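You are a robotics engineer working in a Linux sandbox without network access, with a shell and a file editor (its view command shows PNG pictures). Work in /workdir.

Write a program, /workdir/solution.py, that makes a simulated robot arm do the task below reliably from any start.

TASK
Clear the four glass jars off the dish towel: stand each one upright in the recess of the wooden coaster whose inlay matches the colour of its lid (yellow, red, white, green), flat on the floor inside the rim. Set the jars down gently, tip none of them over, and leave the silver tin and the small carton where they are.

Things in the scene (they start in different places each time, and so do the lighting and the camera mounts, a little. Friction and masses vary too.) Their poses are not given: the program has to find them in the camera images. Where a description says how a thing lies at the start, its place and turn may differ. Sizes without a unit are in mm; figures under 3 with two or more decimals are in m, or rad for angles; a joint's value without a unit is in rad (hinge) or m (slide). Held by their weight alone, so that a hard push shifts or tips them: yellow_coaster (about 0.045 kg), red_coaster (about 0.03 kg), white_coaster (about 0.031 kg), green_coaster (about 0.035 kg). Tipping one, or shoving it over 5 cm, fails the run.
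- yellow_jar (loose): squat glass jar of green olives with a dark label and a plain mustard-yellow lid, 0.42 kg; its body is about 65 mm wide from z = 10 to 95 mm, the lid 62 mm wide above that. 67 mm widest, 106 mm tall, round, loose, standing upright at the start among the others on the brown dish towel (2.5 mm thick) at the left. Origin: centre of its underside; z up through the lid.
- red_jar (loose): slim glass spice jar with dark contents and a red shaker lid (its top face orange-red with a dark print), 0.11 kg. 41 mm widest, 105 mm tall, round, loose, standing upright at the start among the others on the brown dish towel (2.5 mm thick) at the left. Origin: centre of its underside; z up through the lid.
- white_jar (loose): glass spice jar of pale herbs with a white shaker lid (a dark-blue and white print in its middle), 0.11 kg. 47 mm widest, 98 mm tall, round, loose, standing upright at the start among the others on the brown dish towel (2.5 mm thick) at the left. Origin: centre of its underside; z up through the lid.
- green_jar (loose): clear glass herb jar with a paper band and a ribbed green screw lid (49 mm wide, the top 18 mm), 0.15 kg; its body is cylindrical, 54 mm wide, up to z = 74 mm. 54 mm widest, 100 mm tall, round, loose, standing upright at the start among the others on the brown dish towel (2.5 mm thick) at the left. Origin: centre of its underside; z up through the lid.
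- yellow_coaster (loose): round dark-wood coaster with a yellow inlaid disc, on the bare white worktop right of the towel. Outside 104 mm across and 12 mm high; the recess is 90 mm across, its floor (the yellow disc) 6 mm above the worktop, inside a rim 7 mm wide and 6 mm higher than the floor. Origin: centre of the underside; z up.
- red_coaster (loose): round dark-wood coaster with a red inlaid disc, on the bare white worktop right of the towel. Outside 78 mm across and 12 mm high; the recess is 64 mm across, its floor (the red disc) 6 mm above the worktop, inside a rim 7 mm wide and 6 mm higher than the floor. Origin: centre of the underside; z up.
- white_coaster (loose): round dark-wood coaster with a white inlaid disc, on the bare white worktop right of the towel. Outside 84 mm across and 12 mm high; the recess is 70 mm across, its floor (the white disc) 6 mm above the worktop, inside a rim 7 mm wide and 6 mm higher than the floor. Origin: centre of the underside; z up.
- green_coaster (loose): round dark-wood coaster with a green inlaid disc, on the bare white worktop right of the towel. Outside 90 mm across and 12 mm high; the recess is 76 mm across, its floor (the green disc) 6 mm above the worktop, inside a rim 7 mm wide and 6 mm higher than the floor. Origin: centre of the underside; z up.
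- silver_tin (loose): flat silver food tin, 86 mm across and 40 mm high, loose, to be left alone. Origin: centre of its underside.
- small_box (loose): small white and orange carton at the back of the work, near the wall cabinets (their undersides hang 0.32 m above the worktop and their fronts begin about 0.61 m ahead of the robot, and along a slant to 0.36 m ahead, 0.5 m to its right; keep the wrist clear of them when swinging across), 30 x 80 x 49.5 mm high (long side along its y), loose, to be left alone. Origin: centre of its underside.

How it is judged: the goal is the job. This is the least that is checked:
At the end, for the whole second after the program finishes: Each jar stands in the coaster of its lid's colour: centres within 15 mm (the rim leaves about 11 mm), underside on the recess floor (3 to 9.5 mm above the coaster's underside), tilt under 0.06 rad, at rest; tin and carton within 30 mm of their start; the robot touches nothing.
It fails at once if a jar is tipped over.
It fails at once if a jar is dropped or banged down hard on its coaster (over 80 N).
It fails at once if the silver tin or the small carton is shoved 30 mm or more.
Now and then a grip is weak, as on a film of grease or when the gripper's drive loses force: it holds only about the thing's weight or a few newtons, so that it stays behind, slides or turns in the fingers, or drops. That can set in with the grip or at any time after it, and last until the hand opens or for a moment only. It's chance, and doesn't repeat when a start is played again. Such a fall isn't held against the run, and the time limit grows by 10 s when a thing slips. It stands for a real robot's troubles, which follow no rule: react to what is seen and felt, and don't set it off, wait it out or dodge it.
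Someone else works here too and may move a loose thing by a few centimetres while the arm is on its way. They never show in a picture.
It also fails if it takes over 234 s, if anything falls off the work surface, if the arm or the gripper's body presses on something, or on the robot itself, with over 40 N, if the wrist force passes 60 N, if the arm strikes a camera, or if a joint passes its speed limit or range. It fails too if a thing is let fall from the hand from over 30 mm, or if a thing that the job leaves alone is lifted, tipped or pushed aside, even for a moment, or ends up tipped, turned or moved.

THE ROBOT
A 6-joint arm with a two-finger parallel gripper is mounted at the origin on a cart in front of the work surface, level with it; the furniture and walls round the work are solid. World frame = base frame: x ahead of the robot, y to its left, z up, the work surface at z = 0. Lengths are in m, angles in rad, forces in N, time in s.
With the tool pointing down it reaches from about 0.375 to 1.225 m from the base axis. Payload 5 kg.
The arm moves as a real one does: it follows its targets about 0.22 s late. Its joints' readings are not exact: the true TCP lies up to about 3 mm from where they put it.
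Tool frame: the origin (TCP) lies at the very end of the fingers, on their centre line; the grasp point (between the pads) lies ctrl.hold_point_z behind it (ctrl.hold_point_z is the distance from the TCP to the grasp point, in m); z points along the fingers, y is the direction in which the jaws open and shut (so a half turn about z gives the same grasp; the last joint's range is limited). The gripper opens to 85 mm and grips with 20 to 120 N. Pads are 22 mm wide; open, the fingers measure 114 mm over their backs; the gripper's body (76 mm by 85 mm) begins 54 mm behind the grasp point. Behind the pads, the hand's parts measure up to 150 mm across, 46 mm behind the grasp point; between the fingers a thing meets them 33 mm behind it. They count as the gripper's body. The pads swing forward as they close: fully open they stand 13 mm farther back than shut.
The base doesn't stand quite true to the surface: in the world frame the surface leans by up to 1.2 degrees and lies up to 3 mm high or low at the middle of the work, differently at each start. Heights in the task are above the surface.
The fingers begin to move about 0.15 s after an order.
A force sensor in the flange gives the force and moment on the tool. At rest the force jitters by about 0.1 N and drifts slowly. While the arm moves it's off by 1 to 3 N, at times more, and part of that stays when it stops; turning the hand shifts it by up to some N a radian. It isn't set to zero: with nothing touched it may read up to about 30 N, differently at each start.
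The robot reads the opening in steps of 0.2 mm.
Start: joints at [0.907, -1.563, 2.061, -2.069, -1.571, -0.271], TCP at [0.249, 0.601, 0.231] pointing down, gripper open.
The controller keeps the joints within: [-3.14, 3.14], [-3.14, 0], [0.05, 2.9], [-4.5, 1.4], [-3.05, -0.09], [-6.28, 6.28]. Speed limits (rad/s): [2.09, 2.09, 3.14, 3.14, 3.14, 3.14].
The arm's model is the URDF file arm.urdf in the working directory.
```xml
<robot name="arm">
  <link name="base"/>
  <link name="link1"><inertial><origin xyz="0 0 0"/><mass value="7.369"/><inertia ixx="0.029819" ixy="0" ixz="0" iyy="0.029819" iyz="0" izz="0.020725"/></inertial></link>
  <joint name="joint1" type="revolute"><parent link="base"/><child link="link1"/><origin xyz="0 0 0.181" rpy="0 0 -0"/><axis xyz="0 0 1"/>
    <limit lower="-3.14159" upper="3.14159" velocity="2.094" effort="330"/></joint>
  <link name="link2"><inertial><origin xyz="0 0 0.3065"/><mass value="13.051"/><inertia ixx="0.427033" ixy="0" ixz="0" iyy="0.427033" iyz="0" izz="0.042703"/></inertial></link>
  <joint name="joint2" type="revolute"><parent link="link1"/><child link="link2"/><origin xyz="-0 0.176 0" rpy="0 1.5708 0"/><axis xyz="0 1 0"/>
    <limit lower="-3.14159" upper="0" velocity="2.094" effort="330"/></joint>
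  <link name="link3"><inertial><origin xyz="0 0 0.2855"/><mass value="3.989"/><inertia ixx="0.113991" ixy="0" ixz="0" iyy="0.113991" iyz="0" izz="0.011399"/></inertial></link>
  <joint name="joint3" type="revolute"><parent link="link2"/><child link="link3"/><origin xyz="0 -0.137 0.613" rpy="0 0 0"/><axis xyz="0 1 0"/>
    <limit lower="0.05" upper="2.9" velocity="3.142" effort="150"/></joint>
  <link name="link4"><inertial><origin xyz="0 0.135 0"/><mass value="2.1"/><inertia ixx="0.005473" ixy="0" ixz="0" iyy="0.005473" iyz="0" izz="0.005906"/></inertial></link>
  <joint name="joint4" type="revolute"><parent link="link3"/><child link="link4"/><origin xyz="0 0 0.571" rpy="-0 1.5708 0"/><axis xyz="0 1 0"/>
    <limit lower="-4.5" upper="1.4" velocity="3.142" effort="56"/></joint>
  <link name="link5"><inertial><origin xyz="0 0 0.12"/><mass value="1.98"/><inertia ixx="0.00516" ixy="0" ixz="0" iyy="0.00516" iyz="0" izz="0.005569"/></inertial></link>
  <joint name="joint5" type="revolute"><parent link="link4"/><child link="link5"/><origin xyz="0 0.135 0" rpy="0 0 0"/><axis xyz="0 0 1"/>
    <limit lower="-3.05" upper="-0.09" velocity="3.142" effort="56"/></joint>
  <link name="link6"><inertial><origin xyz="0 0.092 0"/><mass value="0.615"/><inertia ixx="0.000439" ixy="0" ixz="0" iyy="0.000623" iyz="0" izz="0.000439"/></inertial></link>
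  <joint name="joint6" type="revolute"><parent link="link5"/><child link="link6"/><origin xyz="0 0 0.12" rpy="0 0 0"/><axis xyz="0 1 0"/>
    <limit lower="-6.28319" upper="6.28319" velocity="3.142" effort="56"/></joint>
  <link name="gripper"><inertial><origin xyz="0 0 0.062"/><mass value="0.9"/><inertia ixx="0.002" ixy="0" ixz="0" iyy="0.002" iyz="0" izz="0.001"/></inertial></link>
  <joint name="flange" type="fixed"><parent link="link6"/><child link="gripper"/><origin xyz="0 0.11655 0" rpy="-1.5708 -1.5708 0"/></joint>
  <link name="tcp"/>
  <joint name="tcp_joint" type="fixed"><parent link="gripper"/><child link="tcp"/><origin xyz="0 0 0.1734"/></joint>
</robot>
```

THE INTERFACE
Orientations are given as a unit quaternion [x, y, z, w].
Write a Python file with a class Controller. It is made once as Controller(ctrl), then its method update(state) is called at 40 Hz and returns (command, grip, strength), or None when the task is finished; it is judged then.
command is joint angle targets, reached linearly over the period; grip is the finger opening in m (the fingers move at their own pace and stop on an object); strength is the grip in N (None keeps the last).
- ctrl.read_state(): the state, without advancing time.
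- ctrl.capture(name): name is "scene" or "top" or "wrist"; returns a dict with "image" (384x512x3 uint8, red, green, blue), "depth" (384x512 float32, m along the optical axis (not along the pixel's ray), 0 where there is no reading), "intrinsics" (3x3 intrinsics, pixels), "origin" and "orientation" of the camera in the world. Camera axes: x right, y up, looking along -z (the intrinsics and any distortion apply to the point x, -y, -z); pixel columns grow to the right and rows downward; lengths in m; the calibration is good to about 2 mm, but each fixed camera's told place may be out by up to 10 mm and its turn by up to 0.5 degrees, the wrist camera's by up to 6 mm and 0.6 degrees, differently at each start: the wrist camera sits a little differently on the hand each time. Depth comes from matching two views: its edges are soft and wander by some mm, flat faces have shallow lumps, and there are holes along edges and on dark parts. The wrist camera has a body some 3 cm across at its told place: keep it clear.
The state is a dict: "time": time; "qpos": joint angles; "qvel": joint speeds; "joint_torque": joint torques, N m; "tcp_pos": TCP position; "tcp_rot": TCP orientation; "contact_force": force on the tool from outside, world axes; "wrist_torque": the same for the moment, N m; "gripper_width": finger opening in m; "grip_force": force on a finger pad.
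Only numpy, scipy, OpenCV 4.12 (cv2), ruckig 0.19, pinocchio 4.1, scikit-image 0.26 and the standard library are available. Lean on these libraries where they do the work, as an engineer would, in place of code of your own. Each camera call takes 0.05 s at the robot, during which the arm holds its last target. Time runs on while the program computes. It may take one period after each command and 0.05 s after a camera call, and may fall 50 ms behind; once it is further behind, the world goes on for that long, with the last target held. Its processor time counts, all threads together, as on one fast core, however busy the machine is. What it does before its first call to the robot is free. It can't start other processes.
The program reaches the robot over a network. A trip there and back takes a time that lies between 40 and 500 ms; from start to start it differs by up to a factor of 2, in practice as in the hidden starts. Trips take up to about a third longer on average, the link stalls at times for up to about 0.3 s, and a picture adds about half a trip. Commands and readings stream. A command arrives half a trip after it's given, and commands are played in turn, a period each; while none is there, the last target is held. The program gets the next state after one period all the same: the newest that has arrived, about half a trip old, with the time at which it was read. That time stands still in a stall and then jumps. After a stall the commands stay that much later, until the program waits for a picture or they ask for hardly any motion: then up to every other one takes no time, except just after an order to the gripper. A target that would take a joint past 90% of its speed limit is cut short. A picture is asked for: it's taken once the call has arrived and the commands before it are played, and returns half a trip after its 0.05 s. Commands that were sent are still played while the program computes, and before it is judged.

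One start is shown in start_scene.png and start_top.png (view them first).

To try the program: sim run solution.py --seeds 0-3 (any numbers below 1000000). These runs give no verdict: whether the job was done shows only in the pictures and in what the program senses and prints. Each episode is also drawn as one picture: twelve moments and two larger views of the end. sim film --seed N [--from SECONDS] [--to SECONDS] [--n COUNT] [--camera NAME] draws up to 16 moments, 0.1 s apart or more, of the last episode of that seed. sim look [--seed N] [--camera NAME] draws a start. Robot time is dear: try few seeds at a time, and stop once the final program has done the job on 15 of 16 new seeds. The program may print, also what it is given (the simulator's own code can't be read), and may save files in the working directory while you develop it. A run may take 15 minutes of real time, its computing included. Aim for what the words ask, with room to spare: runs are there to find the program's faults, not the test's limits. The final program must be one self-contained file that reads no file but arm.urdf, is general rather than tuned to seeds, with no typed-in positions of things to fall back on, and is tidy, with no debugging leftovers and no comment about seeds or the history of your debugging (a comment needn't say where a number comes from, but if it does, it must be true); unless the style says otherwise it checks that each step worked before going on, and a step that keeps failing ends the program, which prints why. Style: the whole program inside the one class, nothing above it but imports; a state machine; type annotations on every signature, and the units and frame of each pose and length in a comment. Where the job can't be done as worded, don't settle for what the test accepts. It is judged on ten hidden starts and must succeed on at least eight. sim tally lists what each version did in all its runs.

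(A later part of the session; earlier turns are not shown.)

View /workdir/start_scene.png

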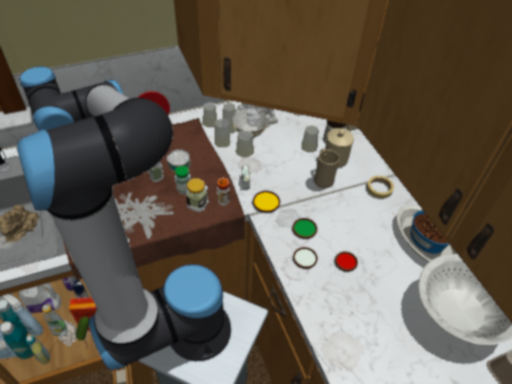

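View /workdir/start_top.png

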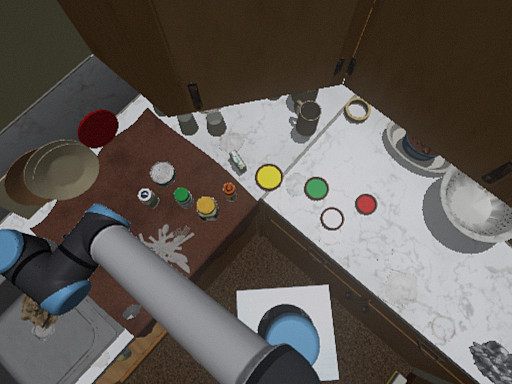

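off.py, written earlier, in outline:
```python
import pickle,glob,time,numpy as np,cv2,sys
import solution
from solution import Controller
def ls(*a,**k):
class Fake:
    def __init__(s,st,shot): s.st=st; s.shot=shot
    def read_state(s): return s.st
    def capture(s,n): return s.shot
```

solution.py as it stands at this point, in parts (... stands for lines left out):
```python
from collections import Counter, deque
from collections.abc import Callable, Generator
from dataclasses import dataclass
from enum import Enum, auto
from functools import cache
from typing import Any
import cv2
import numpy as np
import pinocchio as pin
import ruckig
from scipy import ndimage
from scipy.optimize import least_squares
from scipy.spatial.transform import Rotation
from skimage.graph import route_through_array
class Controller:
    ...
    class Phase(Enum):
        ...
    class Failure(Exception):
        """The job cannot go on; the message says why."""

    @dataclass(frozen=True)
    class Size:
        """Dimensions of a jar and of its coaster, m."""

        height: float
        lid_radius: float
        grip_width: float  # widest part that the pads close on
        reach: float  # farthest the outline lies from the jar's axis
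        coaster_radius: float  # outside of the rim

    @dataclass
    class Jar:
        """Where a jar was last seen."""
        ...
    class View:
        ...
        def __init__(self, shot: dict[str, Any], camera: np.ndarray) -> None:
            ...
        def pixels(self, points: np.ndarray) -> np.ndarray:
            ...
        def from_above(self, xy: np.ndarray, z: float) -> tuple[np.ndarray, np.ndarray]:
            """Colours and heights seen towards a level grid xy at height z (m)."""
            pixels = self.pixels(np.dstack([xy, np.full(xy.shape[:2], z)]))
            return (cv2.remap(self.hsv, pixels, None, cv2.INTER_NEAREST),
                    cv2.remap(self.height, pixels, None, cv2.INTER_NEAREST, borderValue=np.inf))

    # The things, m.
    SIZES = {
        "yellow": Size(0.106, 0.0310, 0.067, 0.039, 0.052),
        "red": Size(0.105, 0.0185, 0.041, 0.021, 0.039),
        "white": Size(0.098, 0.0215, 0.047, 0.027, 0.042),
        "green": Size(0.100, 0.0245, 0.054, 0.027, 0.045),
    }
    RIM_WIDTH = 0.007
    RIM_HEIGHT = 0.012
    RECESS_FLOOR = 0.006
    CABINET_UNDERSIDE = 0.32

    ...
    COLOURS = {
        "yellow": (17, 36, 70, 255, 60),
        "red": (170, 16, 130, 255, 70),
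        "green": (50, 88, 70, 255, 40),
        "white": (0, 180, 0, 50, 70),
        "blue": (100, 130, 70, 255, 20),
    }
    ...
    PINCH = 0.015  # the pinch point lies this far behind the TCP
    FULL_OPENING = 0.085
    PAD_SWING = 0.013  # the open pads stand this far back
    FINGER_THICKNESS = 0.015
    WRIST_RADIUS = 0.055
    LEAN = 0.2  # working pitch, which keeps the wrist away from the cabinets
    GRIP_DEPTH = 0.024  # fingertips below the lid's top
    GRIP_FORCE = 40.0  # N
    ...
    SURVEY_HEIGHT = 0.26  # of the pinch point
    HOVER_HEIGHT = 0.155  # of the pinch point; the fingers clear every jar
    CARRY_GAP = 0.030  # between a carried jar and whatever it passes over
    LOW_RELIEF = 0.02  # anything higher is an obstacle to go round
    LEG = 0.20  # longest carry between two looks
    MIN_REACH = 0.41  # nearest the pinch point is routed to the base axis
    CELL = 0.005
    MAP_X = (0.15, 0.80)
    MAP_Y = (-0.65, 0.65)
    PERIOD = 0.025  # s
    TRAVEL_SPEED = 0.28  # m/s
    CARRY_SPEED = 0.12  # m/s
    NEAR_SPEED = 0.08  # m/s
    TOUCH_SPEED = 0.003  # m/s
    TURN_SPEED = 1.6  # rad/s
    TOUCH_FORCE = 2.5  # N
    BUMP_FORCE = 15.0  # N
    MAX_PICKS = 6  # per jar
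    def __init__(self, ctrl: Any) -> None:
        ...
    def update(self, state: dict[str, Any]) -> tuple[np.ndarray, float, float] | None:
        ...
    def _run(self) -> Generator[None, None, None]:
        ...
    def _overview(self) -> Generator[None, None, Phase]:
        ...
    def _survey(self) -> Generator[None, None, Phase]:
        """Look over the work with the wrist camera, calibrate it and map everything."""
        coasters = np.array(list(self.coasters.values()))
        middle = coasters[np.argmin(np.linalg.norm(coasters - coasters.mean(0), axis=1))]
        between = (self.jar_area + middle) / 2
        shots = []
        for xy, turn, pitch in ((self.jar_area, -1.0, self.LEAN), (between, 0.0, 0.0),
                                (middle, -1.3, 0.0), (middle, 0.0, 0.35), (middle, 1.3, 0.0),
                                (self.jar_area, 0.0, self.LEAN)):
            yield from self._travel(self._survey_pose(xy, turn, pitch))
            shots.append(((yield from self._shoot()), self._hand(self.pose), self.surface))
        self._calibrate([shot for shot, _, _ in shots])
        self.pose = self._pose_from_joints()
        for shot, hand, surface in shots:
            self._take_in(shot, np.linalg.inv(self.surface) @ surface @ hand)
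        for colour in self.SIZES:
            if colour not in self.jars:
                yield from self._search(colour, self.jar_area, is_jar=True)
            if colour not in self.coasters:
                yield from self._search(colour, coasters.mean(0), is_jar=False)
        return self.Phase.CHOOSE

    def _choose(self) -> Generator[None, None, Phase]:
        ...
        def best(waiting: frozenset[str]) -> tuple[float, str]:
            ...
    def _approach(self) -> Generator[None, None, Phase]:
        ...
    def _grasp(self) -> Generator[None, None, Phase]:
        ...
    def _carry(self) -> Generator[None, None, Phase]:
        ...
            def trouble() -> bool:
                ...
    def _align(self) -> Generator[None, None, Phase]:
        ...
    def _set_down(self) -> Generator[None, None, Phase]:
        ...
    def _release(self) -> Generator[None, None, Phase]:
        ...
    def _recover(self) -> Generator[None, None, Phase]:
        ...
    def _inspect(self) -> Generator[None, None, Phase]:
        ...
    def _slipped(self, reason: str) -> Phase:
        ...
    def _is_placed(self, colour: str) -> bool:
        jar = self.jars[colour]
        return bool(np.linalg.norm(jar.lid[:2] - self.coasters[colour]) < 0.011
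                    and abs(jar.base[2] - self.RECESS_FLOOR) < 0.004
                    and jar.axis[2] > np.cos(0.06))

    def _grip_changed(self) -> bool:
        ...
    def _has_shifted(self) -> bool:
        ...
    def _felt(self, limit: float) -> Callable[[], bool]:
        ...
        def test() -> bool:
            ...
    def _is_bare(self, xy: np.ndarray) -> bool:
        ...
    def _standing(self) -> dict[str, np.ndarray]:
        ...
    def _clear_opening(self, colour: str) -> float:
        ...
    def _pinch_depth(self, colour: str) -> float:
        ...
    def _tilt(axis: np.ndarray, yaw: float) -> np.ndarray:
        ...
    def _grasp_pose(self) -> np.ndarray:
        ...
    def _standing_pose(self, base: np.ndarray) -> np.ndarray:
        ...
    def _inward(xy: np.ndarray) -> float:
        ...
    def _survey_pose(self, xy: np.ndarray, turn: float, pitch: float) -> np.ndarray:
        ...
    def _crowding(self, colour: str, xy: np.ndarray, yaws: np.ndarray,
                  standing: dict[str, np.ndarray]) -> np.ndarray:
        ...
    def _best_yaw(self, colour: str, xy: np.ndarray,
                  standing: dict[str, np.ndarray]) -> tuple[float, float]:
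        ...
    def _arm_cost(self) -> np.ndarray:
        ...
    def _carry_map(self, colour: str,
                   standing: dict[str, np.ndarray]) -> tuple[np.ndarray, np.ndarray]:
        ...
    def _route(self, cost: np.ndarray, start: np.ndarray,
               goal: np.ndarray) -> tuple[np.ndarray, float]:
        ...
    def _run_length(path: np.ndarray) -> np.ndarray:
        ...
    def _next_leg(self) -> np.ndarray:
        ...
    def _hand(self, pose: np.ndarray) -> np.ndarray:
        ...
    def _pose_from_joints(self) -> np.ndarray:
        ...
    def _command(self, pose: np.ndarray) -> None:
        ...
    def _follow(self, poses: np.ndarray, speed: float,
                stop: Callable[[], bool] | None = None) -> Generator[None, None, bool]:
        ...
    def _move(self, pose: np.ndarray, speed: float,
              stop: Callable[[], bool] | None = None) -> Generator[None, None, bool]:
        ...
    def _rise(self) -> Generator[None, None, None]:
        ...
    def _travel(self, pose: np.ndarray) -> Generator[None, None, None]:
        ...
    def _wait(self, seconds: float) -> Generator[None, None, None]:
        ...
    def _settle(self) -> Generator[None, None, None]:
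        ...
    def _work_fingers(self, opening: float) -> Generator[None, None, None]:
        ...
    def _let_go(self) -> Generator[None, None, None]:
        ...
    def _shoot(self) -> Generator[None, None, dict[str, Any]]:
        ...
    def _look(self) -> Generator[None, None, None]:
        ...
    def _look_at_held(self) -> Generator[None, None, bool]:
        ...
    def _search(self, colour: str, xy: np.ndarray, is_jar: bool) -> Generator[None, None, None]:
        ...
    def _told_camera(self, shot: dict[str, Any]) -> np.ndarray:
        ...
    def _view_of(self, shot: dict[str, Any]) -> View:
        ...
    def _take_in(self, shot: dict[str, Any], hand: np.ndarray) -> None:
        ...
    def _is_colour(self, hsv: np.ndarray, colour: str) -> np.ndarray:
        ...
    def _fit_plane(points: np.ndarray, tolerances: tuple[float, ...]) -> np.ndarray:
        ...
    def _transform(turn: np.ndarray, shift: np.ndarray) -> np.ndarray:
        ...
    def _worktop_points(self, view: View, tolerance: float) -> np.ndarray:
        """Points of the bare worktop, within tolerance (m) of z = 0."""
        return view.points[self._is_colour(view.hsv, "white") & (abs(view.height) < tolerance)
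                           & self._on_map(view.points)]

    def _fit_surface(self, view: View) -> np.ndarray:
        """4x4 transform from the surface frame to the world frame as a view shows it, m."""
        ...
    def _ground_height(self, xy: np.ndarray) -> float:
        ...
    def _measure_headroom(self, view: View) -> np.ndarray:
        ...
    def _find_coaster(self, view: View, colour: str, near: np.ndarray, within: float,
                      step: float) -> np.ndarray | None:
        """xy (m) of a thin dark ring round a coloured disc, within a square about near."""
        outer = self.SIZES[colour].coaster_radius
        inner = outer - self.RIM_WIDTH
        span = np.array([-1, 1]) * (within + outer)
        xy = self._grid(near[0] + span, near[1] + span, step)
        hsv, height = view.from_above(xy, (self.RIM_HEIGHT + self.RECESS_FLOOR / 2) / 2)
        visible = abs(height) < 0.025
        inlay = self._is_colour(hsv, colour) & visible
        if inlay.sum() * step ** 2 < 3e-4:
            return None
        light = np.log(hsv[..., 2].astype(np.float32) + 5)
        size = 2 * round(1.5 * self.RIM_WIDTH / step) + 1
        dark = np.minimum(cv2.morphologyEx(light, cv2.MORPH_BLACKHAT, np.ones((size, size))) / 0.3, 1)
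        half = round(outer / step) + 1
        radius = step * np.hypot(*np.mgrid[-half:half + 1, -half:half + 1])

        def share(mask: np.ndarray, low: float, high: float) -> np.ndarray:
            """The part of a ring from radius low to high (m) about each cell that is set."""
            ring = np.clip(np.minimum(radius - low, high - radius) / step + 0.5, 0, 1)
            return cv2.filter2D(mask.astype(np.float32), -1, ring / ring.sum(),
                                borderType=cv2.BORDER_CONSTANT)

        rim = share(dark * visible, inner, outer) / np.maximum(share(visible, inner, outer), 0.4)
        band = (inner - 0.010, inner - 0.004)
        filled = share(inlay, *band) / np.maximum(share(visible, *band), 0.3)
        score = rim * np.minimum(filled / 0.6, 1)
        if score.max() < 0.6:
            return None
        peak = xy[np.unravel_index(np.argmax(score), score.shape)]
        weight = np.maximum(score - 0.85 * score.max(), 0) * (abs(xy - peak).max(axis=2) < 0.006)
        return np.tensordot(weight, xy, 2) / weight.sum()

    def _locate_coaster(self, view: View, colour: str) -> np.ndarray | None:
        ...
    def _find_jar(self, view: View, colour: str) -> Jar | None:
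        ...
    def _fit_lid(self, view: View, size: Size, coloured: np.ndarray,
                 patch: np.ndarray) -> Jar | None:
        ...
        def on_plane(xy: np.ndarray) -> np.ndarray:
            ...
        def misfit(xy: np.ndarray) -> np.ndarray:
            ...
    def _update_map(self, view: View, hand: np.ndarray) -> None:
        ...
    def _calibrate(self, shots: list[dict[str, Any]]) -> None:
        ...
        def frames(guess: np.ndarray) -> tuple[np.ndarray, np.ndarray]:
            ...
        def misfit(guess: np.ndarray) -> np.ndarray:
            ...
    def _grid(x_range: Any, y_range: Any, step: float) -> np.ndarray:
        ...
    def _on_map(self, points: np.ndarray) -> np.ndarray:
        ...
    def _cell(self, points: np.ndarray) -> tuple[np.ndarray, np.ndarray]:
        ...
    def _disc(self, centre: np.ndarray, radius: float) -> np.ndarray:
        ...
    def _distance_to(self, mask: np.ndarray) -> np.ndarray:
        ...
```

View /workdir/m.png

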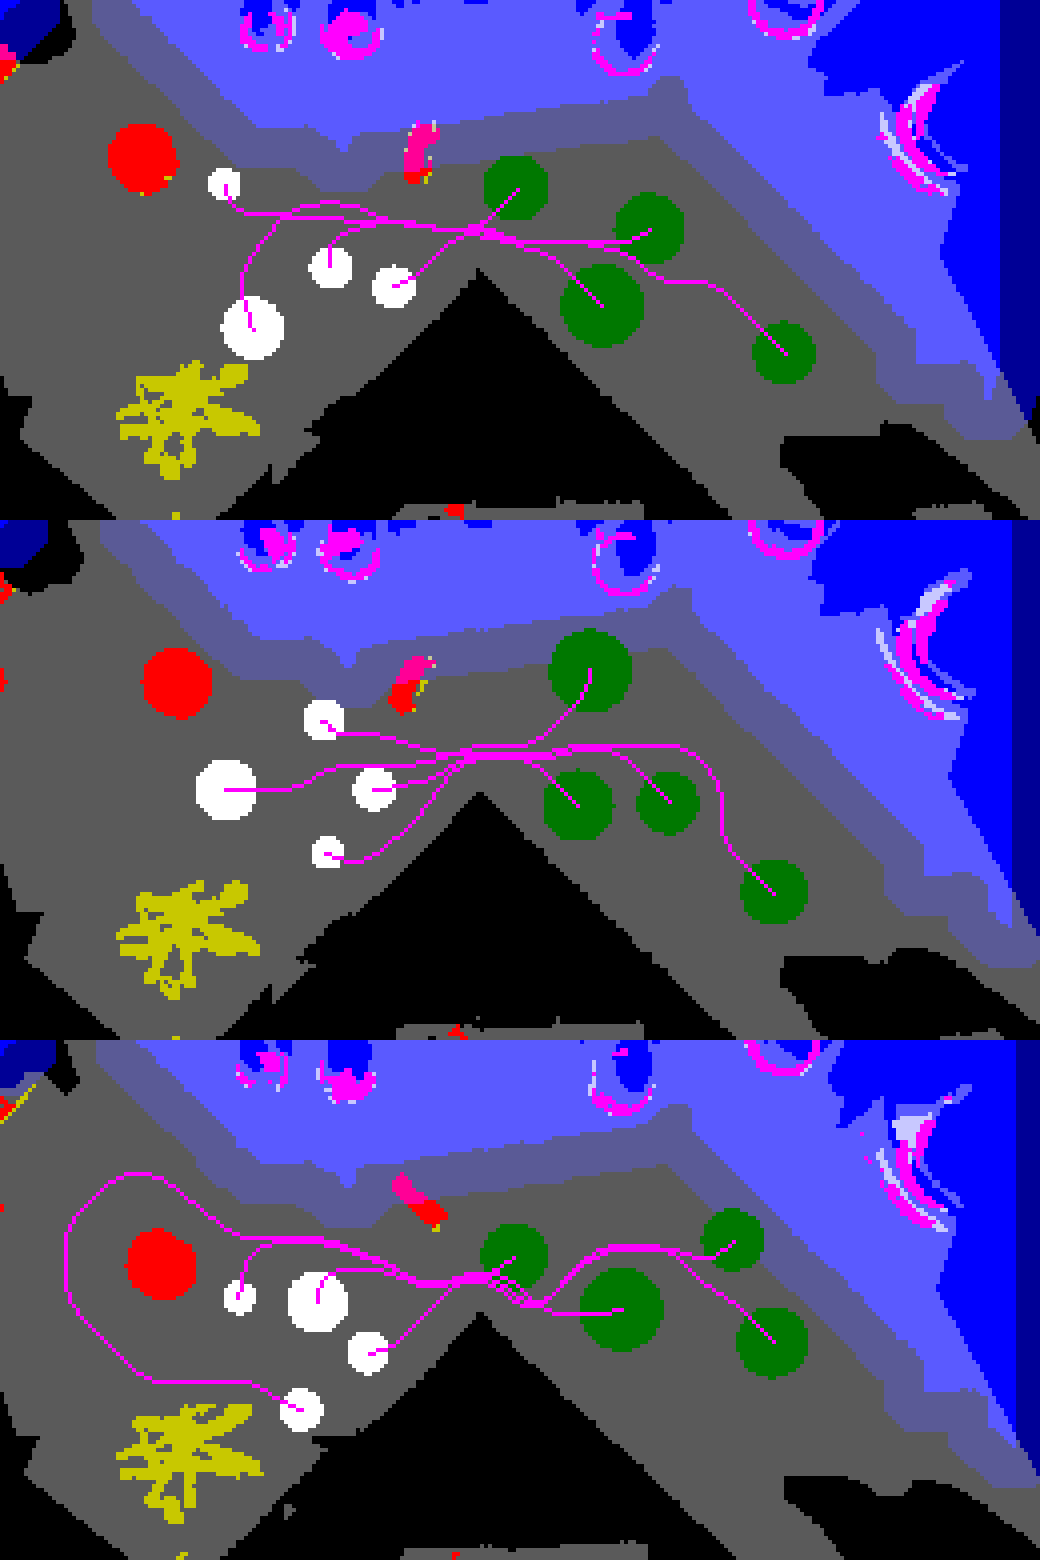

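```bash
cd /workdir; cat > t.py <<'E'
from off import *
ims=[]
for f in sorted(glob.glob('data/v_*')):
    P,L=pickle.load(open(f,'rb')); c=Controller(Fake(L[0][0],P[0])); list(c._overview()); c._calibrate(P[2:11]); print(fits[-1].nfev,fits[-1].status,c.surface[2])
    row=[]
    for k,p in enumerate(P[2:11]):
        v=c._view_of(p); X=c._worktop_points(v,.02); print(k,len(X),c._fit_plane(X,(.02,.005,.002)))
        if k in(0,4,5,7):
            im=cv2.applyColorMap((np.clip(v.height/.016+.5,0,1)*255).astype(np.uint8),cv2.COLORMAP_TURBO); row.append(cv2.resize(im,None,fx=.75,fy=.75))
    ims.append(np.hstack(row))
cv2.imwrite('m.png',np.vstack(ims))
E
python t.py
```

View /workdir/m.png

```text
7 2 [-0.0226  0.005   0.9997  0.0128]
0 36726 [-0.0214 -0.0056  0.0145]
1 18987 [-0.0212  0.0113  0.0099]
2 29801 [-0.0042  0.005   0.0017]
3 18414 [-0.0038  0.0077 -0.0001]
4 61037 [ 0.0088 -0.0044 -0.0053]
5 95377 [ 0.0123 -0.0031 -0.0059]
6 91678 [ 0.0099  0.002  -0.0041]
7 85599 [ 0.0077 -0.0062 -0.0044]
8 99450 [ 0.0044 -0.0017 -0.0023]
14 2 [-0.0125  0.0255  0.9996  0.0054]
0 37212 [-0.0192 -0.003   0.0127]
1 17827 [-0.02    0.0127  0.0094]
2 30244 [-0.0005  0.007  -0.0007]
3 19107 [-0.0013  0.0082 -0.0011]
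4 62214 [ 0.0094 -0.0035 -0.0056]
5 95294 [ 0.0133 -0.0027 -0.0065]
6 90157 [ 0.0109  0.0023 -0.0046]
7 83011 [ 0.009 -0.006 -0.005]
8 97216 [ 0.0054 -0.0015 -0.0028]
10 2 [-0.0248  0.0114  0.9996  0.0196]
0 38925 [-0.0197 -0.004   0.0134]
1 22513 [-0.0164  0.0139  0.0076]
2 32221 [-0.0071  0.0031  0.004 ]
3 22160 [-0.0072  0.0083  0.0021]
4 65894 [ 0.009  -0.0029 -0.0056]
5 102534 [ 0.0126 -0.0015 -0.0059]
6 92461 [ 0.0084  0.0031 -0.0033]
7 93209 [ 0.0084 -0.0065 -0.0048]
8 100199 [ 0.0033 -0.0026 -0.002 ]
```

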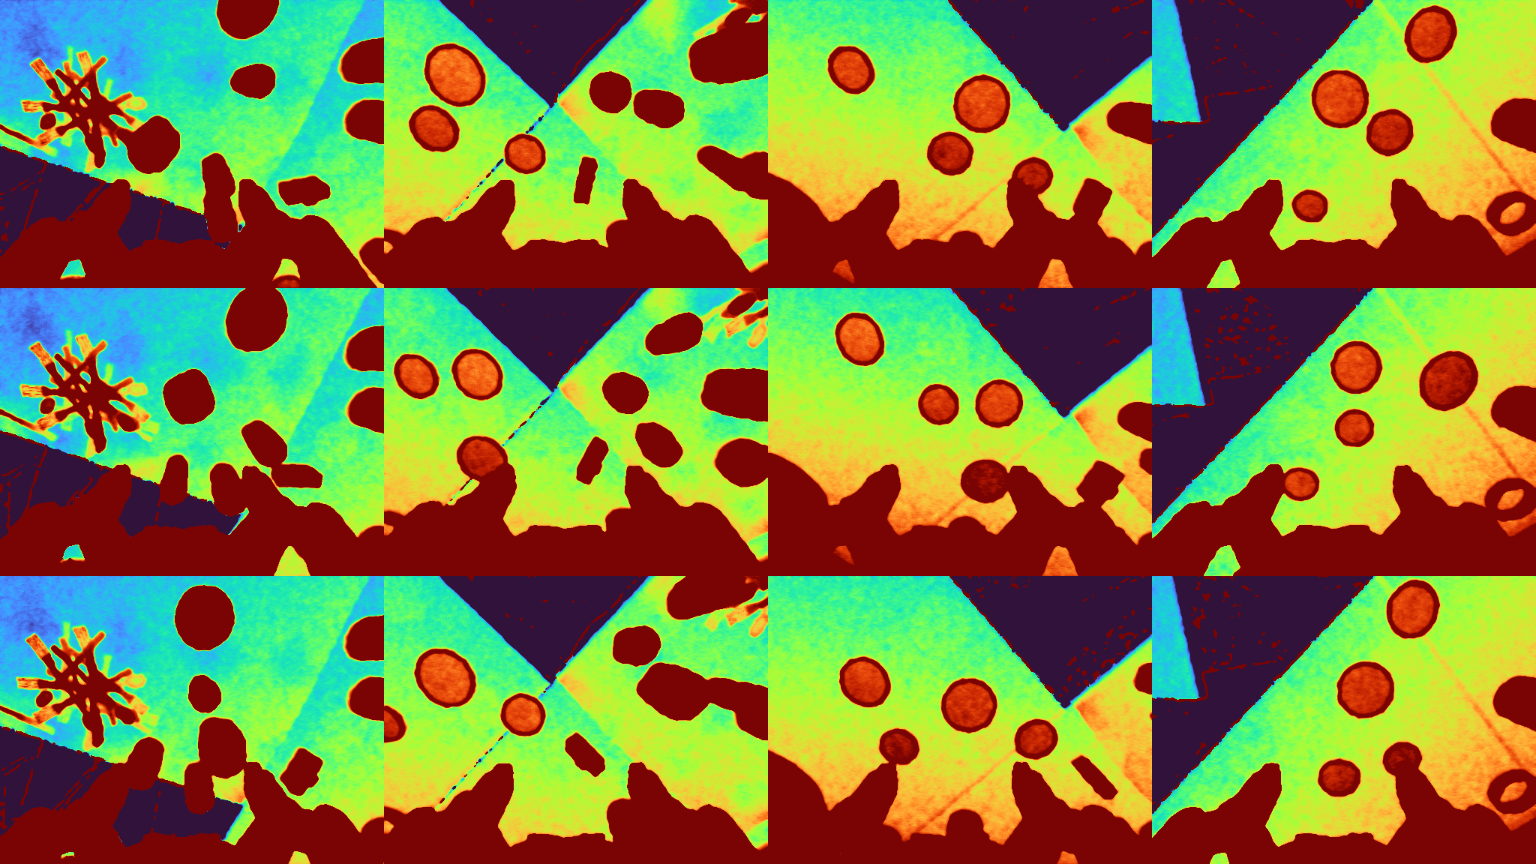

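```bash
cd /workdir; python - <<'E'
s=open('solution.py').read()
s=s.replace('''        """Points of the bare worktop, within tolerance (m) of z = 0."""
        return view.points[self._is_colour(view.hsv, "white") & (abs(view.height) < tolerance)
                           & self._on_map(view.points)]
''','''        """Points of the bare worktop, within tolerance (m) of z = 0."""
        white = (self._is_colour(view.hsv, "white") & (abs(view.height) < tolerance)
                 & self._on_map(view.points))
        regions = ndimage.label(ndimage.minimum_filter(white, 5))[0]
        return view.points[white & (regions == np.argmax(np.bincount(regions.flat, regions.ravel() > 0)))]
''')
s=s.replace("self._calibrate([shot for shot, _, _ in shots])","self._calibrate([shot for shot, _, _ in shots[1:-1]])")
open('solution.py','w').write(s)
E
sed -i 's/P\[2:11\]); print(.calib/P[6:11]); print('"'"'calib/' off.py; python off.py | grep -v '^ *C' | sed 's/np.float64//g' | cut -c1-260
sed 's/^        if score.max() < 0.6:/        i=np.unravel_index(np.argmax(score), score.shape); step>.0015 and score.max()>.35 and print("  ",colour,step,xy[i],round(float(score.max()),2),round(float(share(visible,inner,outer)[i]),2),round(float(filled[i]),2))\n&/' solution.py > /tmp/solution.py; cp off.py /tmp; python /tmp/off.py | grep -E '^   [a-z]' | sort -k1,1 | awk '$(NF-2)<0.85'
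```

```text
overview 0.25280908700000015 [0.4653 0.2852] {'yellow': array([ 0.405, -0.107]), 'red': array([ 0.342 , -0.3328]), 'white': array([ 0.5536, -0.0012]), 'green': array([ 0.4998, -0.1672])} [-0.0182 -0.0005  0.9998  0.0061]
calib 0.49438178599999993 [ 0.0011  0.002  -0.0002 -0.0008  0.0007  0.0002  0.002  -0.0039  0.0019] 
 [ 0.3  0.2  0.  -0.1 -0.2  0.2 -0.  -0.2 -0.1 -0.1 -0.3  0.3  0.1 -0.4  0.3  0.  -0.2  0.1  0.1 -0.   0.2  0.3 -0.1 -0.1 -0.1 -0.1 -0.1  0.   0.1 -0.1  0.   0.1 -0.1
 -0.4  0.   0.1 -0.   0.2 -0.1  0.1] 0.6362413123534756
0.08 green [0.4384 0.1544 0.1007] [0.0117 0.0145] red [0.5644 0.3652 0.1044] [-0.0093  0.0013] white [0.4632 0.2334 0.0984] [0.0108 0.0134] yellow [0.3883 0.3302 0.1068] [0.0026 0.0105] [(-1.6), (0.5), (0.1), (-1.2)]
0.08 green [0.4388 0.1571 0.1008] [0.0158 0.0231] red [0.5644 0.3665 0.1046] [-0.024   0.0098] white [0.464  0.2351 0.0984] [-0.0049  0.0163] yellow [0.3882 0.3314 0.1066] [-0.0008  0.0042] [(-1.5), (0.9), (-0.1), (-0.0)]
0.07 green [0.4389 0.1573 0.1007] [0.0053 0.0082] red [0.5648 0.3678 0.105 ] [-0.012   0.0077] white [0.4632 0.2347 0.0986] [-0.0108  0.0071] yellow [0.3879 0.3324 0.1068] [-0.0046  0.0081] [(-1.6), (0.3), (0.3), (-0.7)]
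0.07 green [0.4389 0.1567 0.1003] [0.0022 0.0157] red [0.5637 0.367  0.1046] [-0.0127 -0.0083] white [0.463  0.2349 0.0981] [-0.0059  0.0151] yellow [0.387  0.3316 0.1064] [-0.0004  0.0061] [(-1.2), (0.7), (0.5), (-0.1)]
0.11 green [0.4382 0.1559 0.1012] [-0.0006  0.003 ] red [0.5636 0.3661 0.1061] [-0.0355 -0.0041] white [0.4627 0.2339 0.0991] [-0.0026  0.001 ] yellow [0.3868 0.3321 0.1075] [-0.0035  0.0045] [(-0.2), (0.4), (-0.2), (-1.3)]
0.08 []
0.08 []
0.08 []
0.09 []
choose green 0.2083088019999999
overview 0.22325693099999988 [0.4465 0.2576] {'yellow': array([ 0.609 , -0.0997]), 'red': array([ 0.4415, -0.1939]), 'white': array([ 0.3275, -0.3266]), 'green': array([ 0.4399, -0.0807])} [-0.0036  0.0173  0.9998 -0.0127]
calib 0.5062463240000001 [-0.0014  0.0017 -0.0102 -0.0025  0.0037  0.0011  0.0058 -0.0004  0.013 ] 
 [-0.1  0.6 -0.1 -0.3 -0.   0.  -0.2 -0.3  0.4 -0.1  0.1  0.4 -0.1 -0.1 -0.  -0.2  0.   0.1 -0.  -0.1  0.2  0.5  0.  -0.3 -0.1  0.  -0.1 -0.2 -0.  -0.1  0.1 -0.1  0.3
 -0.  -0.4 -0.1  0.1  0.2  0.2 -0.1] 0.5483634603434765
0.06 green [0.462  0.1783 0.0999] [0.0073 0.0092] red [0.3834 0.2378 0.1053] [ 0.0252 -0.0022] white [0.5476 0.2419 0.0975] [0.0077 0.0152] yellow [0.4613 0.362  0.1058] [ 0.0044 -0.0065] [(-1.8), (0.3), (0.5), (-0.8)]
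0.07 green [0.4602 0.1795 0.1   ] [0.0018 0.0184] red [0.3834 0.2392 0.1055] [0.0006 0.0053] white [0.5488 0.2436 0.0975] [0.0037 0.0182] yellow [0.4616 0.3639 0.1056] [ 0.0043 -0.0001] [(-1.5), (0.5), (0.2), (-1.0)]
0.07 green [0.461  0.1804 0.1003] [-0.0075  0.007 ] red [0.3835 0.2395 0.1056] [0.0132 0.0107] white [0.5476 0.2452 0.0977] [-0.0028  0.015 ] [(-1.9), (0.6), (-0.1), (-0.7)]
0.05 green [0.4609 0.1804 0.0998] [0.0032 0.0081] red [0.3837 0.2391 0.1051] [0.0081 0.005 ] yellow [0.4613 0.3639 0.1055] [0.0048 0.001 ] [(-1.4), (0.8), (-0.6)]
0.1 green [0.4599 0.1791 0.1007] [-0.0083  0.0027] red [0.3824 0.2378 0.106 ] [ 0.0097 -0.004 ] white [0.5468 0.2425 0.0986] [-0.0084 -0.0074] yellow [0.4599 0.3643 0.1068] [-0.0071 -0.    ] [(-0.1), (0.3), (-0.5), (-1.1)]
0.08 []
0.07 []
0.08 []
0.08 []
choose green 0.1599350899999994
overview 0.22819128899999974 [0.4299 0.2846] {'yellow': array([ 0.4607, -0.1367]), 'red': array([ 0.5454, -0.2766]), 'white': array([ 0.5293, -0.0036]), 'green': array([ 0.4172, -0.3247])} [-0.0133 -0.0015  0.9999  0.009 ]
calib 0.5146292859999999 [ 0.0017  0.0046 -0.0046 -0.003  -0.0002 -0.0001  0.0102  0.0037  0.0063] 
 [ 0.3 -1.  -0.2  0.2 -0.2  0.4  0.1  0.2 -0.   0.1 -0.7  0.4  0.2 -0.3  0.   0.   0.3  0.   0.1 -0.1 -0.  -1.  -0.2  0.1  0.2  0.6  0.1  0.1 -0.   0.1 -0.1  0.  -0.1
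  0.   0.2 -0.1  0.   0.  -0.1 -0. ] 0.6288214592657938
0.08 green [0.3388 0.271  0.101 ] [-0.007   0.0107] red [0.4786 0.3479 0.1056] [0.0101 0.0107] white [0.4084 0.1859 0.0993] [0.0027 0.0124] yellow [0.473  0.2499 0.1071] [0.0069 0.0048] [(-1.4), (0.5), (0.5), (-1.1)]
0.07 green [0.3403 0.2716 0.101 ] [ 0.0047 -0.0044] red [0.4787 0.3494 0.1055] [0.002  0.0256] yellow [0.4728 0.2515 0.1072] [0.0029 0.0058] [(-1.0), (0.3), (-1.0)]
0.07 green [0.3381 0.2723 0.101 ] [0.0004 0.0122] red [0.4785 0.35   0.1058] [0.0017 0.0104] white [0.408  0.1881 0.0994] [-0.0066  0.0066] yellow [0.472  0.2524 0.1074] [-0.0003  0.0075] [(-1.3), (0.7), (0.3), (-0.4)]
0.06 red [0.4782 0.3488 0.1058] [0.0056 0.009 ] white [0.4081 0.1891 0.0995] [-0.0077  0.0076] yellow [0.4722 0.2519 0.1075] [0.0059 0.0071] [(-0.6), (1.0), (0.5)]
0.11 green [0.3373 0.2725 0.1015] [0.0001 0.0003] red [0.4775 0.3486 0.1066] [-0.0011  0.0002] white [0.4064 0.188  0.0997] [-0.0107  0.0004] yellow [0.471  0.2524 0.108 ] [-0.0007  0.0136] [(-0.9), (0.4), (-0.2), (-0.4)]
0.09 []
0.09 []
0.08 []
0.08 []
choose yellow 0.1813444070000001
   white 0.002 [ 0.4195 -0.2526] 0.4 0.39 0.89
   white 0.002 [ 0.4335 -0.2546] 0.42 0.28 0.91
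   white 0.002 [ 0.5156 -0.0892] 0.56 0.38 0.78
   white 0.002 [0.4173 0.0624] 0.68 0.4 0.61
   white 0.002 [0.4736 0.0068] 0.44 0.3 1.0
   white 0.002 [0.605  0.0956] 0.36 0.42 0.69
   yellow 0.002 [ 0.415 -0.111] 0.5 0.2 0.66
```

```bash
cd /workdir; python - <<'E'
s=open('solution.py').read()
s=s.replace("score.max() < 0.6:","score.max() < 0.78:")
s=s.replace("0.106, 0.0310","0.106, 0.0300").replace("0.105, 0.0185","0.105, 0.0190").replace("0.100, 0.0245","0.100, 0.0240")
s=s.replace("        lid_radius: float\n","        lid_radius: float  # of the lid's flat top\n")
s=s.replace('''        return bool(np.linalg.norm(jar.lid[:2] - self.coasters[colour]) < 0.011
                    and abs(jar.base[2] - self.RECESS_FLOOR) < 0.004
                    and jar.axis[2] > np.cos(0.06))''','''        return bool(np.linalg.norm(jar.lid[:2] - self.coasters[colour]) < 0.012
                    and abs(jar.base[2] - self.RECESS_FLOOR) < 0.0055
                    and jar.axis[2] > np.cos(0.08))''')
open('solution.py','w').write(s)
E
cat > wrap.txt <<'E'

import pickle as _pk, time as _tm, os as _os
np.set_printoptions(precision=4,suppress=True,linewidth=200)
_Base=Controller
class Controller(_Base):
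    def __init__(s,ctrl):
        s.L=[]; s.S=[]; s.lines=[]; s.last=None; super().__init__(ctrl)
    def say(s,*a): s.lines.append(f"{s.state['time']:6.1f} "+' '.join(map(str,a)))
    def _slipped(s,r):
        s.say('!!SLIPPED',r); print('t=%.1f'%s.state['time'],s.phase.name,end=' '); return super()._slipped(r)
    def _calibrate(s,shots):
        super()._calibrate(shots); s.say('mount',s.mount[:3,3],pin.log3(s.mount[:3,:3]),'surf',s.surface[2])
    def _take_in(s,shot,hand):
        old={k:v.copy() for k,v in s.coasters.items()}; oj={k:v.lid.copy() for k,v in s.jars.items()}
        super()._take_in(shot,hand); c=s.colour
        s.S.append(dict(shot=shot,hand=hand,t=s.state['time'],phase=s.phase.name,colour=c,pose=s.pose.copy(),mount=s.mount,surface=s.surface,coasters=dict(s.coasters),relief=s.relief.copy(),jars={k:(v.lid,v.axis,v.base) for k,v in s.jars.items()}))
        t=f"  look#{len(s.S)-1} pose {s.pose} w {s.state['gripper_width']:.4f} J{''.join(sorted(k[0] for k in s.jars_in_view))} C{''.join(sorted(k[0] for k in s.coasters_in_view))} qe {abs(s.state['qpos']-s.joints).max():.4f}"
        if c in s.jars_in_view: j=s.jars[c]; t+=f" lid-pinch {((j.lid-s.pose[:3])*1e3).round(1)} ax {j.axis[:2]} basez {j.base[2]*1e3:.1f}"
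        if c in s.coasters_in_view: t+=f" coaster-lid {((s.coasters[c]-s.jars[c].lid[:2])*1e3).round(1)}"
        s.say(t)
        if s.phase.name!='SURVEY':
            for k in old:
                if np.linalg.norm(old[k]-s.coasters[k])>.007: s.say('!!MOVED coaster',k,old[k],s.coasters[k]); print('t=%.1f moved coaster'%s.state['time'],k,s.coasters[k]-old[k],s.phase.name,c)
            for k in oj:
                if np.linalg.norm(oj[k]-s.jars[k].lid)>.007 and not(k==c and s.holding): s.say('!!MOVED jar',k,oj[k],s.jars[k].lid); print('t=%.1f moved jar'%s.state['time'],k,s.jars[k].lid-oj[k],s.phase.name,c)
    def update(s,st):
        try: r=super().update(st)
        except Exception:
            import traceback; print(traceback.format_exc()); r=None
        if s.phase!=s.last: s.last=s.phase; s.say(s.phase.name,s.colour)
        s.L.append((st,s.pose.copy(),s.opening,s.phase.name))
        if r is None or (st['time']>228 and not hasattr(s,'dumped')):
            s.dumped=1; n=f'data/r_{int(_tm.time()*1000)}'; open(n+'.txt','w').write('\n'.join(s.lines)+'\n'); _pk.dump((s.L,s.S),open(n+'.pkl','wb'))
            print(n,'end',{k:(((j.lid[:2]-s.coasters[k])*1e3).round(1).tolist(),round(float(j.base[2])*1e3,1)) for k,j in s.jars.items()})
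        return r
E
cat > go.sh <<'E'
cat solution.py wrap.txt > dev.py; sim run dev.py --seeds $1
E
sh go.sh 5; cat $(ls data/r_*.txt | tail -1)
```

```text
seed 5: stopped at 138.12 s: the program stopped with an error, or used up its computing time (138.12 s, 1.21 s of it while the program computed)
  peaks (forces smoothed over 0.04 s; joint_speed as a share of its limit): {'wrist_N': 39.91, 'joint_speed': 0.53}
  printed:
    Traceback (most recent call last):
      File "/workdir/dev.py", line 999, in update
        s.dumped=1; n=f'data/r_{int(_tm.time()*1000)}'; open(n+'.txt','w').write('\n'.join(s.lines)+'\n'); _pk.dump((s.L,s.S),open(n+'.pkl','wb'))
                                                                                                           ~~~~~~~~^^^^^^^^^^^^^^^^^^^^^^^^^^^^^^^
    OSError: [Errno 27] File too large
    All four jars stand in their coasters.
seed 5 drawn, picture: /workdir/pics/film_6_5.png
1 run
   0.0 OVERVIEW 
   0.0 SURVEY 
  19.2 mount [-0.0021  0.0041 -0.001 ] [-0.0018  0.0009 -0.0104] surf [-0.0026  0.0204  0.9998  0.0017]
  19.2   look#0 pose [0.4749 0.2658 0.2444 3.6511 0.1987 0.0031] w 0.0851 Jgrwy Cgry qe 0.0000
  19.2   look#1 pose [0.4749 0.2658 0.2444 3.6511 0.1987 0.0031] w 0.0851 Jgrw Cgry qe 0.0000
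  19.2   look#2 pose [0.4749 0.2658 0.2444 3.6511 0.1987 0.0031] w 0.0851 J Cgrwy qe 0.0000
  19.2   look#3 pose [0.4749 0.2658 0.2444 3.6511 0.1987 0.0031] w 0.0851 J Cgrwy qe 0.0000
  19.2   look#4 pose [0.4749 0.2658 0.2444 3.6511 0.1987 0.0031] w 0.0851 J Cgrwy qe 0.0000
  19.2   look#5 pose [0.4749 0.2658 0.2444 3.6511 0.1987 0.0031] w 0.0851 Jgrwy C qe 0.0000
  19.2 CHOOSE 
  19.8 APPROACH green
  22.2   look#6 pose [0.4594 0.1794 0.155  3.5138 0.2    0.    ] w 0.0741 Jgrwy Cy qe 0.0000 lid-pinch [ -0.1  -0.9 -54.5] ax [-0.0006 -0.0006] basez 0.5
  22.2 GRASP green
  24.8   look#7 pose [0.4593 0.1785 0.0862 3.5138 0.2    0.    ] w 0.0741 Jgr C qe 0.0000 lid-pinch [-0.5 -0.5 13.8] ax [-0.0005  0.0006] basez 0.0
  26.6 CARRY green
  27.9   look#8 pose [0.4593 0.1785 0.1282 3.5138 0.2    0.    ] w 0.0479 Jgry C qe 0.0001 lid-pinch [-0.8  0.7 13. ] ax [ 0.0006 -0.0007] basez 41.3
  30.8   look#9 pose [0.5    0.04   0.129  2.9722 0.2    0.    ] w 0.0479 Jg Cgry qe 0.0001 lid-pinch [-0.4  1.4 13.2] ax [-0.0004  0.0024] basez 42.2 coaster-lid [ -59.4 -116.3]
  33.6   look#10 pose [ 0.4402 -0.0748  0.1288  2.9732  0.2     0.    ] w 0.0479 Jg Cgry qe 0.0001 lid-pinch [-0.1  1.2 13.2] ax [ 0.0025 -0.002 ] basez 42.0 coaster-lid [ 0.4 -2.1]
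  33.6 ALIGN green
  35.4   look#11 pose [ 0.4409 -0.0772  0.1068  2.9732  0.2     0.    ] w 0.0479 Jg Cgr qe 0.0002 lid-pinch [-0.4  1.1 13.6] ax [ 0.0004 -0.0017] basez 20.4 coaster-lid [0.1 0.2]
  35.4 SET_DOWN green
  40.3   look#12 pose [ 0.441  -0.0772  0.0885  2.9732  0.2     0.    ] w 0.0479 Jg Cgr qe 0.0026 lid-pinch [ 1.7 -0.1 15.7] ax [-0.0004  0.0004] basez 4.2 coaster-lid [-2.6  1.8]
  40.3 RELEASE green
  43.4   look#13 pose [ 0.441  -0.0772  0.155   2.9732  0.2     0.    ] w 0.0741 Jg Cgry qe 0.0000 lid-pinch [  1.6   0.2 -50. ] ax [-0.0056 -0.0023] basez 5.0 coaster-lid [-2.2  1.3]
  43.4 CHOOSE green
  43.4 APPROACH white
  46.6   look#14 pose [0.5455 0.2425 0.155  3.5598 0.2    0.    ] w 0.0670 Jwy C qe 0.0000 lid-pinch [  1.3   0.2 -56.5] ax [-0.0046  0.0012] basez 0.5
  46.6 GRASP white
  49.2   look#15 pose [0.5469 0.2427 0.0855 3.5598 0.2    0.    ] w 0.0670 Jw C qe 0.0000 lid-pinch [-0.5 -0.7 12.5] ax [-0.0046  0.007 ] basez 0.1
  51.1 CARRY white
  52.4   look#16 pose [0.5469 0.2427 0.1275 3.5598 0.2    0.    ] w 0.0447 Jwy C qe 0.0001 lid-pinch [-0.5  0.4 12. ] ax [-0.0037  0.0114] basez 41.5
  55.7   look#17 pose [0.4832 0.095  0.128  2.3723 0.2    0.    ] w 0.0447 Jgw Cg qe 0.0001 lid-pinch [ 0.1  1.1 12.2] ax [0.0094 0.0085] basez 42.2
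  58.9   look#18 pose [ 0.5313 -0.075   0.1278  2.3723  0.2     0.    ] w 0.0447 Jgw Cgry qe 0.0001 lid-pinch [ 0.2  0.9 12.2] ax [0.011  0.0092] basez 42.0
  62.1   look#19 pose [ 0.48   -0.2422  0.1278  2.3723  0.2     0.    ] w 0.0447 Jw Crwy qe 0.0001 lid-pinch [ 0.4  0.8 12.2] ax [0.01   0.0072] basez 42.0 coaster-lid [-148.2  -80.2]
  65.1   look#20 pose [ 0.3321 -0.3217  0.1278  2.3722  0.2     0.    ] w 0.0447 Jw Crw qe 0.0001 lid-pinch [ 0.7  0.9 12.2] ax [0.0111 0.0107] basez 42.0 coaster-lid [-1.3 -1.3]
  65.1 ALIGN white
  67.0   look#21 pose [ 0.3319 -0.3219  0.1058  2.3722  0.2     0.    ] w 0.0447 Jw Crw qe 0.0001 lid-pinch [ 0.2  0.9 12.4] ax [0.0114 0.0082] basez 20.1 coaster-lid [-0.8 -1.1]
  67.0 SET_DOWN white
  71.8   look#22 pose [ 0.3322 -0.3221  0.0884  2.3722  0.2     0.    ] w 0.0447 Jw Crw qe 0.0025 lid-pinch [ 1.2 -1.3 14.6] ax [0.007  0.0079] basez 5.0 coaster-lid [-2.3  1.8]
  71.8 RELEASE white
  74.8   look#23 pose [ 0.3322 -0.3221  0.155   2.3722  0.2     0.    ] w 0.0670 Jw Crw qe 0.0001 lid-pinch [  1.7  -1.7 -51.3] ax [0.0003 0.0101] basez 5.7 coaster-lid [-2.3  1.8]
  74.8 CHOOSE white
  74.9 APPROACH red
  78.9   look#24 pose [0.3816 0.2373 0.155  3.6979 0.2    0.    ] w 0.0610 Jr C qe 0.0000 lid-pinch [ -0.8   1.2 -49.3] ax [ 0.0091 -0.0122] basez 0.7
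  78.9 GRASP red
  81.5   look#25 pose [0.3807 0.2386 0.0937 3.6979 0.2    0.    ] w 0.0610 Jr C qe 0.0000 lid-pinch [ 0.2 -0.6 11.6] ax [ 0.0072 -0.005 ] basez 0.2
  83.2 CARRY red
  84.5   look#26 pose [0.3807 0.2386 0.1357 3.6979 0.2    0.    ] w 0.0399 Jr C qe 0.0001 lid-pinch [-0.5  0.7 11.1] ax [-0.      0.0091] basez 41.7
  87.7   look#27 pose [0.4781 0.095  0.1359 2.739  0.2    0.    ] w 0.0399 Jgr Cg qe 0.0001 lid-pinch [-0.   1.1 11.3] ax [0.0081 0.0042] basez 42.2
  91.0   look#28 pose [ 0.5482 -0.05    0.1357  2.739   0.2     0.    ] w 0.0399 Jgr Cgr qe 0.0001 lid-pinch [ 0.5  0.9 11.3] ax [0.008  0.0039] basez 42.0 coaster-lid [-105.1 -139.3]
  94.1   look#29 pose [ 0.4435 -0.1884  0.1357  2.7399  0.2     0.    ] w 0.0399 Jgr Cgrwy qe 0.0001 lid-pinch [ 1.   1.3 11.3] ax [0.0064 0.0039] basez 42.0 coaster-lid [-1.4 -1.9]
  94.1 ALIGN red
  96.0   look#30 pose [ 0.4428 -0.1899  0.1137  2.7399  0.2     0.    ] w 0.0399 Jgr Cgrwy qe 0.0001 lid-pinch [ 0.4  1.  11.5] ax [0.0072 0.0043] basez 20.2 coaster-lid [ 0.1 -0.2]
  96.0 SET_DOWN red
 101.0   look#31 pose [ 0.4436 -0.1897  0.0959  2.7399  0.2     0.    ] w 0.0399 Jgr Cgrwy qe 0.0029 lid-pinch [ 2.2 -1.1 14.1] ax [0.0119 0.0036] basez 5.0 coaster-lid [-3.1  2.1]
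 101.0 RELEASE red
 104.0   look#32 pose [ 0.4436 -0.1897  0.155   2.7399  0.2     0.    ] w 0.0610 Jgrw Cgrwy qe 0.0000 lid-pinch [  1.8  -0.9 -44.4] ax [-0.0077 -0.0067] basez 5.6 coaster-lid [-2.3  1.7]
 104.0 CHOOSE red
 104.1 APPROACH yellow
 108.0   look#33 pose [0.4608 0.3618 0.155  3.8072 0.2    0.    ] w 0.0851 Jy C qe 0.0000 lid-pinch [ -1.2   2.  -48.6] ax [ 0.0006 -0.0008] basez 0.4
 108.0 GRASP yellow
 110.6   look#34 pose [0.4596 0.3637 0.0893 3.8072 0.2    0.    ] w 0.0851 Jy C qe 0.0001 lid-pinch [ 0.1 -0.6 16.7] ax [ 0.0028 -0.0022] basez 0.0
 112.4 CARRY yellow
 113.7   look#35 pose [0.4596 0.3637 0.1313 3.8072 0.2    0.    ] w 0.0679 Jy C qe 0.0005 lid-pinch [-0.3  0.4 14.7] ax [0.0198 0.002 ] basez 40.0
 116.9   look#36 pose [0.46   0.19   0.1333 2.9903 0.2    0.    ] w 0.0679 Jy Cgy qe 0.0005 lid-pinch [ 0.   0.6 14.9] ax [ 0.0139 -0.0108] basez 42.2 coaster-lid [ 146.9 -279.2]
 119.9   look#37 pose [0.5137 0.035  0.1331 2.9967 0.2    0.    ] w 0.0679 Jgy Cgy qe 0.0005 lid-pinch [-0.2  0.6 14.9] ax [ 0.0116 -0.0122] basez 42.0 coaster-lid [  94.3 -126.4]
 123.0   look#38 pose [ 0.6078 -0.0909  0.1331  2.9932  0.2     0.    ] w 0.0679 Jy Cy qe 0.0005 lid-pinch [-0.4  0.6 14.9] ax [ 0.0124 -0.0114] basez 42.0 coaster-lid [ 1.2 -2.8]
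 123.0 ALIGN yellow
 124.8   look#39 pose [ 0.6103 -0.0948  0.1111  2.9932  0.2     0.    ] w 0.0679 Jy Cy qe 0.0004 lid-pinch [ 0.1  0.6 15. ] ax [ 0.0123 -0.0117] basez 20.1 coaster-lid [-1.9  1. ]
 124.8 SET_DOWN yellow
 129.4   look#40 pose [ 0.6098 -0.0951  0.0941  2.9932  0.2     0.    ] w 0.0679 Jy Cy qe 0.0014 lid-pinch [ 1.4 -0.1 17.1] ax [-0.0006 -0.0041] basez 5.2 coaster-lid [-2.9  2.1]
 129.4 RELEASE yellow
 132.4   look#41 pose [ 0.6098 -0.0951  0.155   2.9932  0.2     0.    ] w 0.0851 Jy Cy qe 0.0000 lid-pinch [  0.9   0.4 -43.3] ax [-0.0047  0.0012] basez 5.7 coaster-lid [-2.2  1.6]
 132.4 CHOOSE yellow
 132.4 INSPECT 
 134.8   look#42 pose [ 0.4404 -0.0751  0.185   2.9726  0.2     0.    ] w 0.0851 Jgry Cgrwy qe 0.0001
 137.8   look#43 pose [ 0.331  -0.3192  0.185   2.3742  0.2     0.    ] w 0.0851 Jrw Cgrw qe 0.0000
 137.8 DONE
```

View /workdir/pics/film_6_5.png

```bash
cd /workdir; ls -la data; ulimit -f; df -h . | tail -1
```

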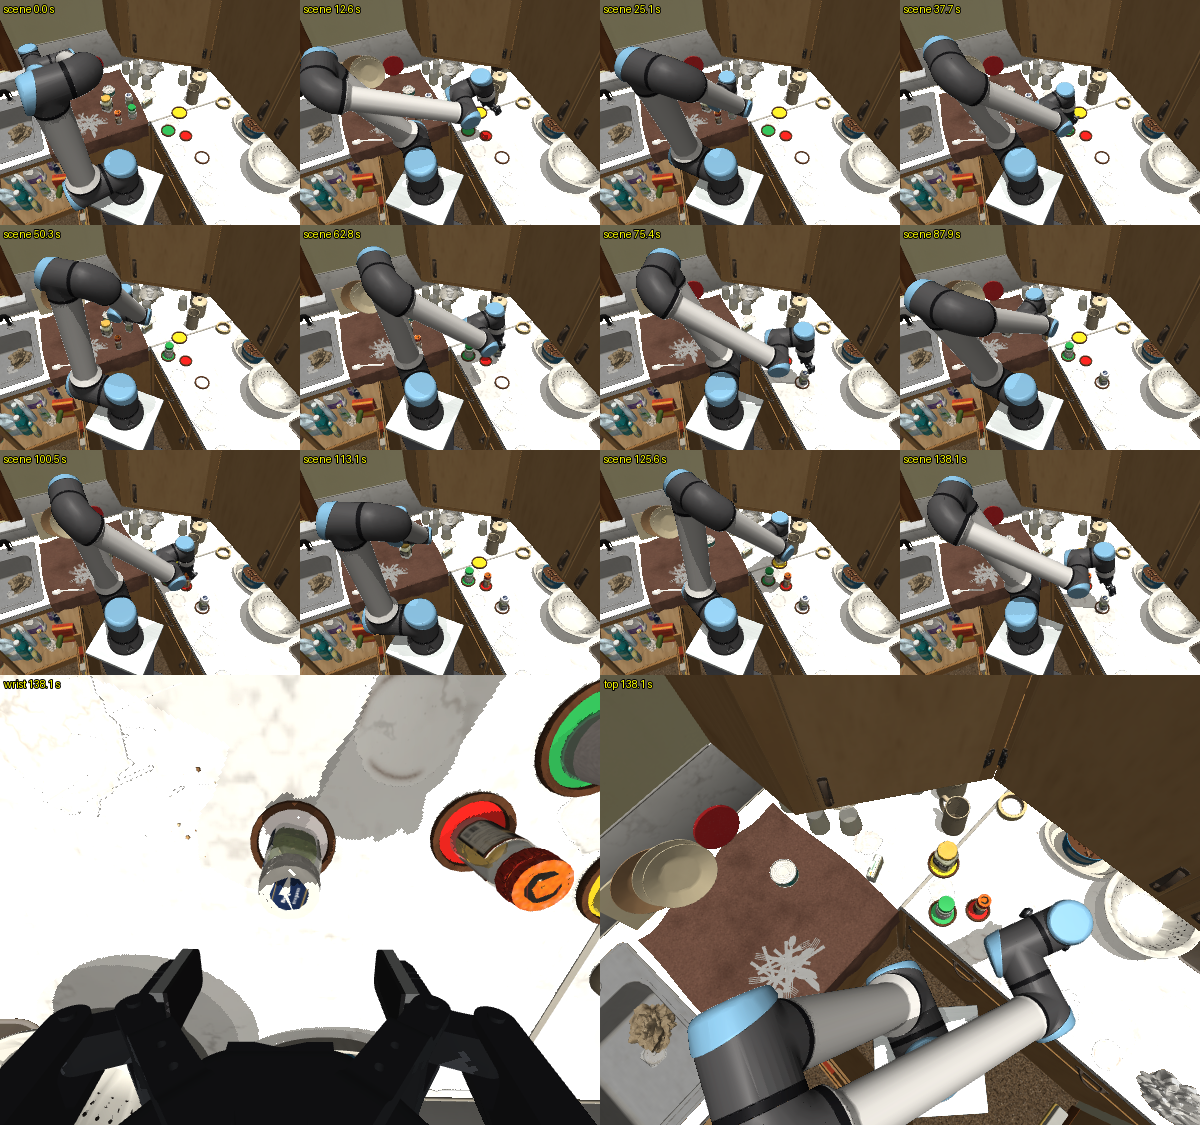

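```text
total 127168
drwxr-xr-x 2 agent agent     4096 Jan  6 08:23 .
drwxr-xr-x 4 agent agent     4096 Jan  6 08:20 ..
-rw-r--r-- 1 agent agent  4130621 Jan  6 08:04 p_1799222680739.pkl
-rw-r--r-- 1 agent agent  4130621 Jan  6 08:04 p_1799222681000.pkl
-rw-r--r-- 1 agent agent 67108864 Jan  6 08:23 r_1799223829081.pkl
-rw-r--r-- 1 agent agent     7552 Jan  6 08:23 r_1799223829081.txt
-rw-r--r-- 1 agent agent 18275638 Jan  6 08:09 v_1799222965693.pkl
-rw-r--r-- 1 agent agent 18275638 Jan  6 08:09 v_1799222965752.pkl
-rw-r--r-- 1 agent agent 18275638 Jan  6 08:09 v_1799222965891.pkl
unlimited
/dev/vda        252G  2.8G   79G   4% /
```

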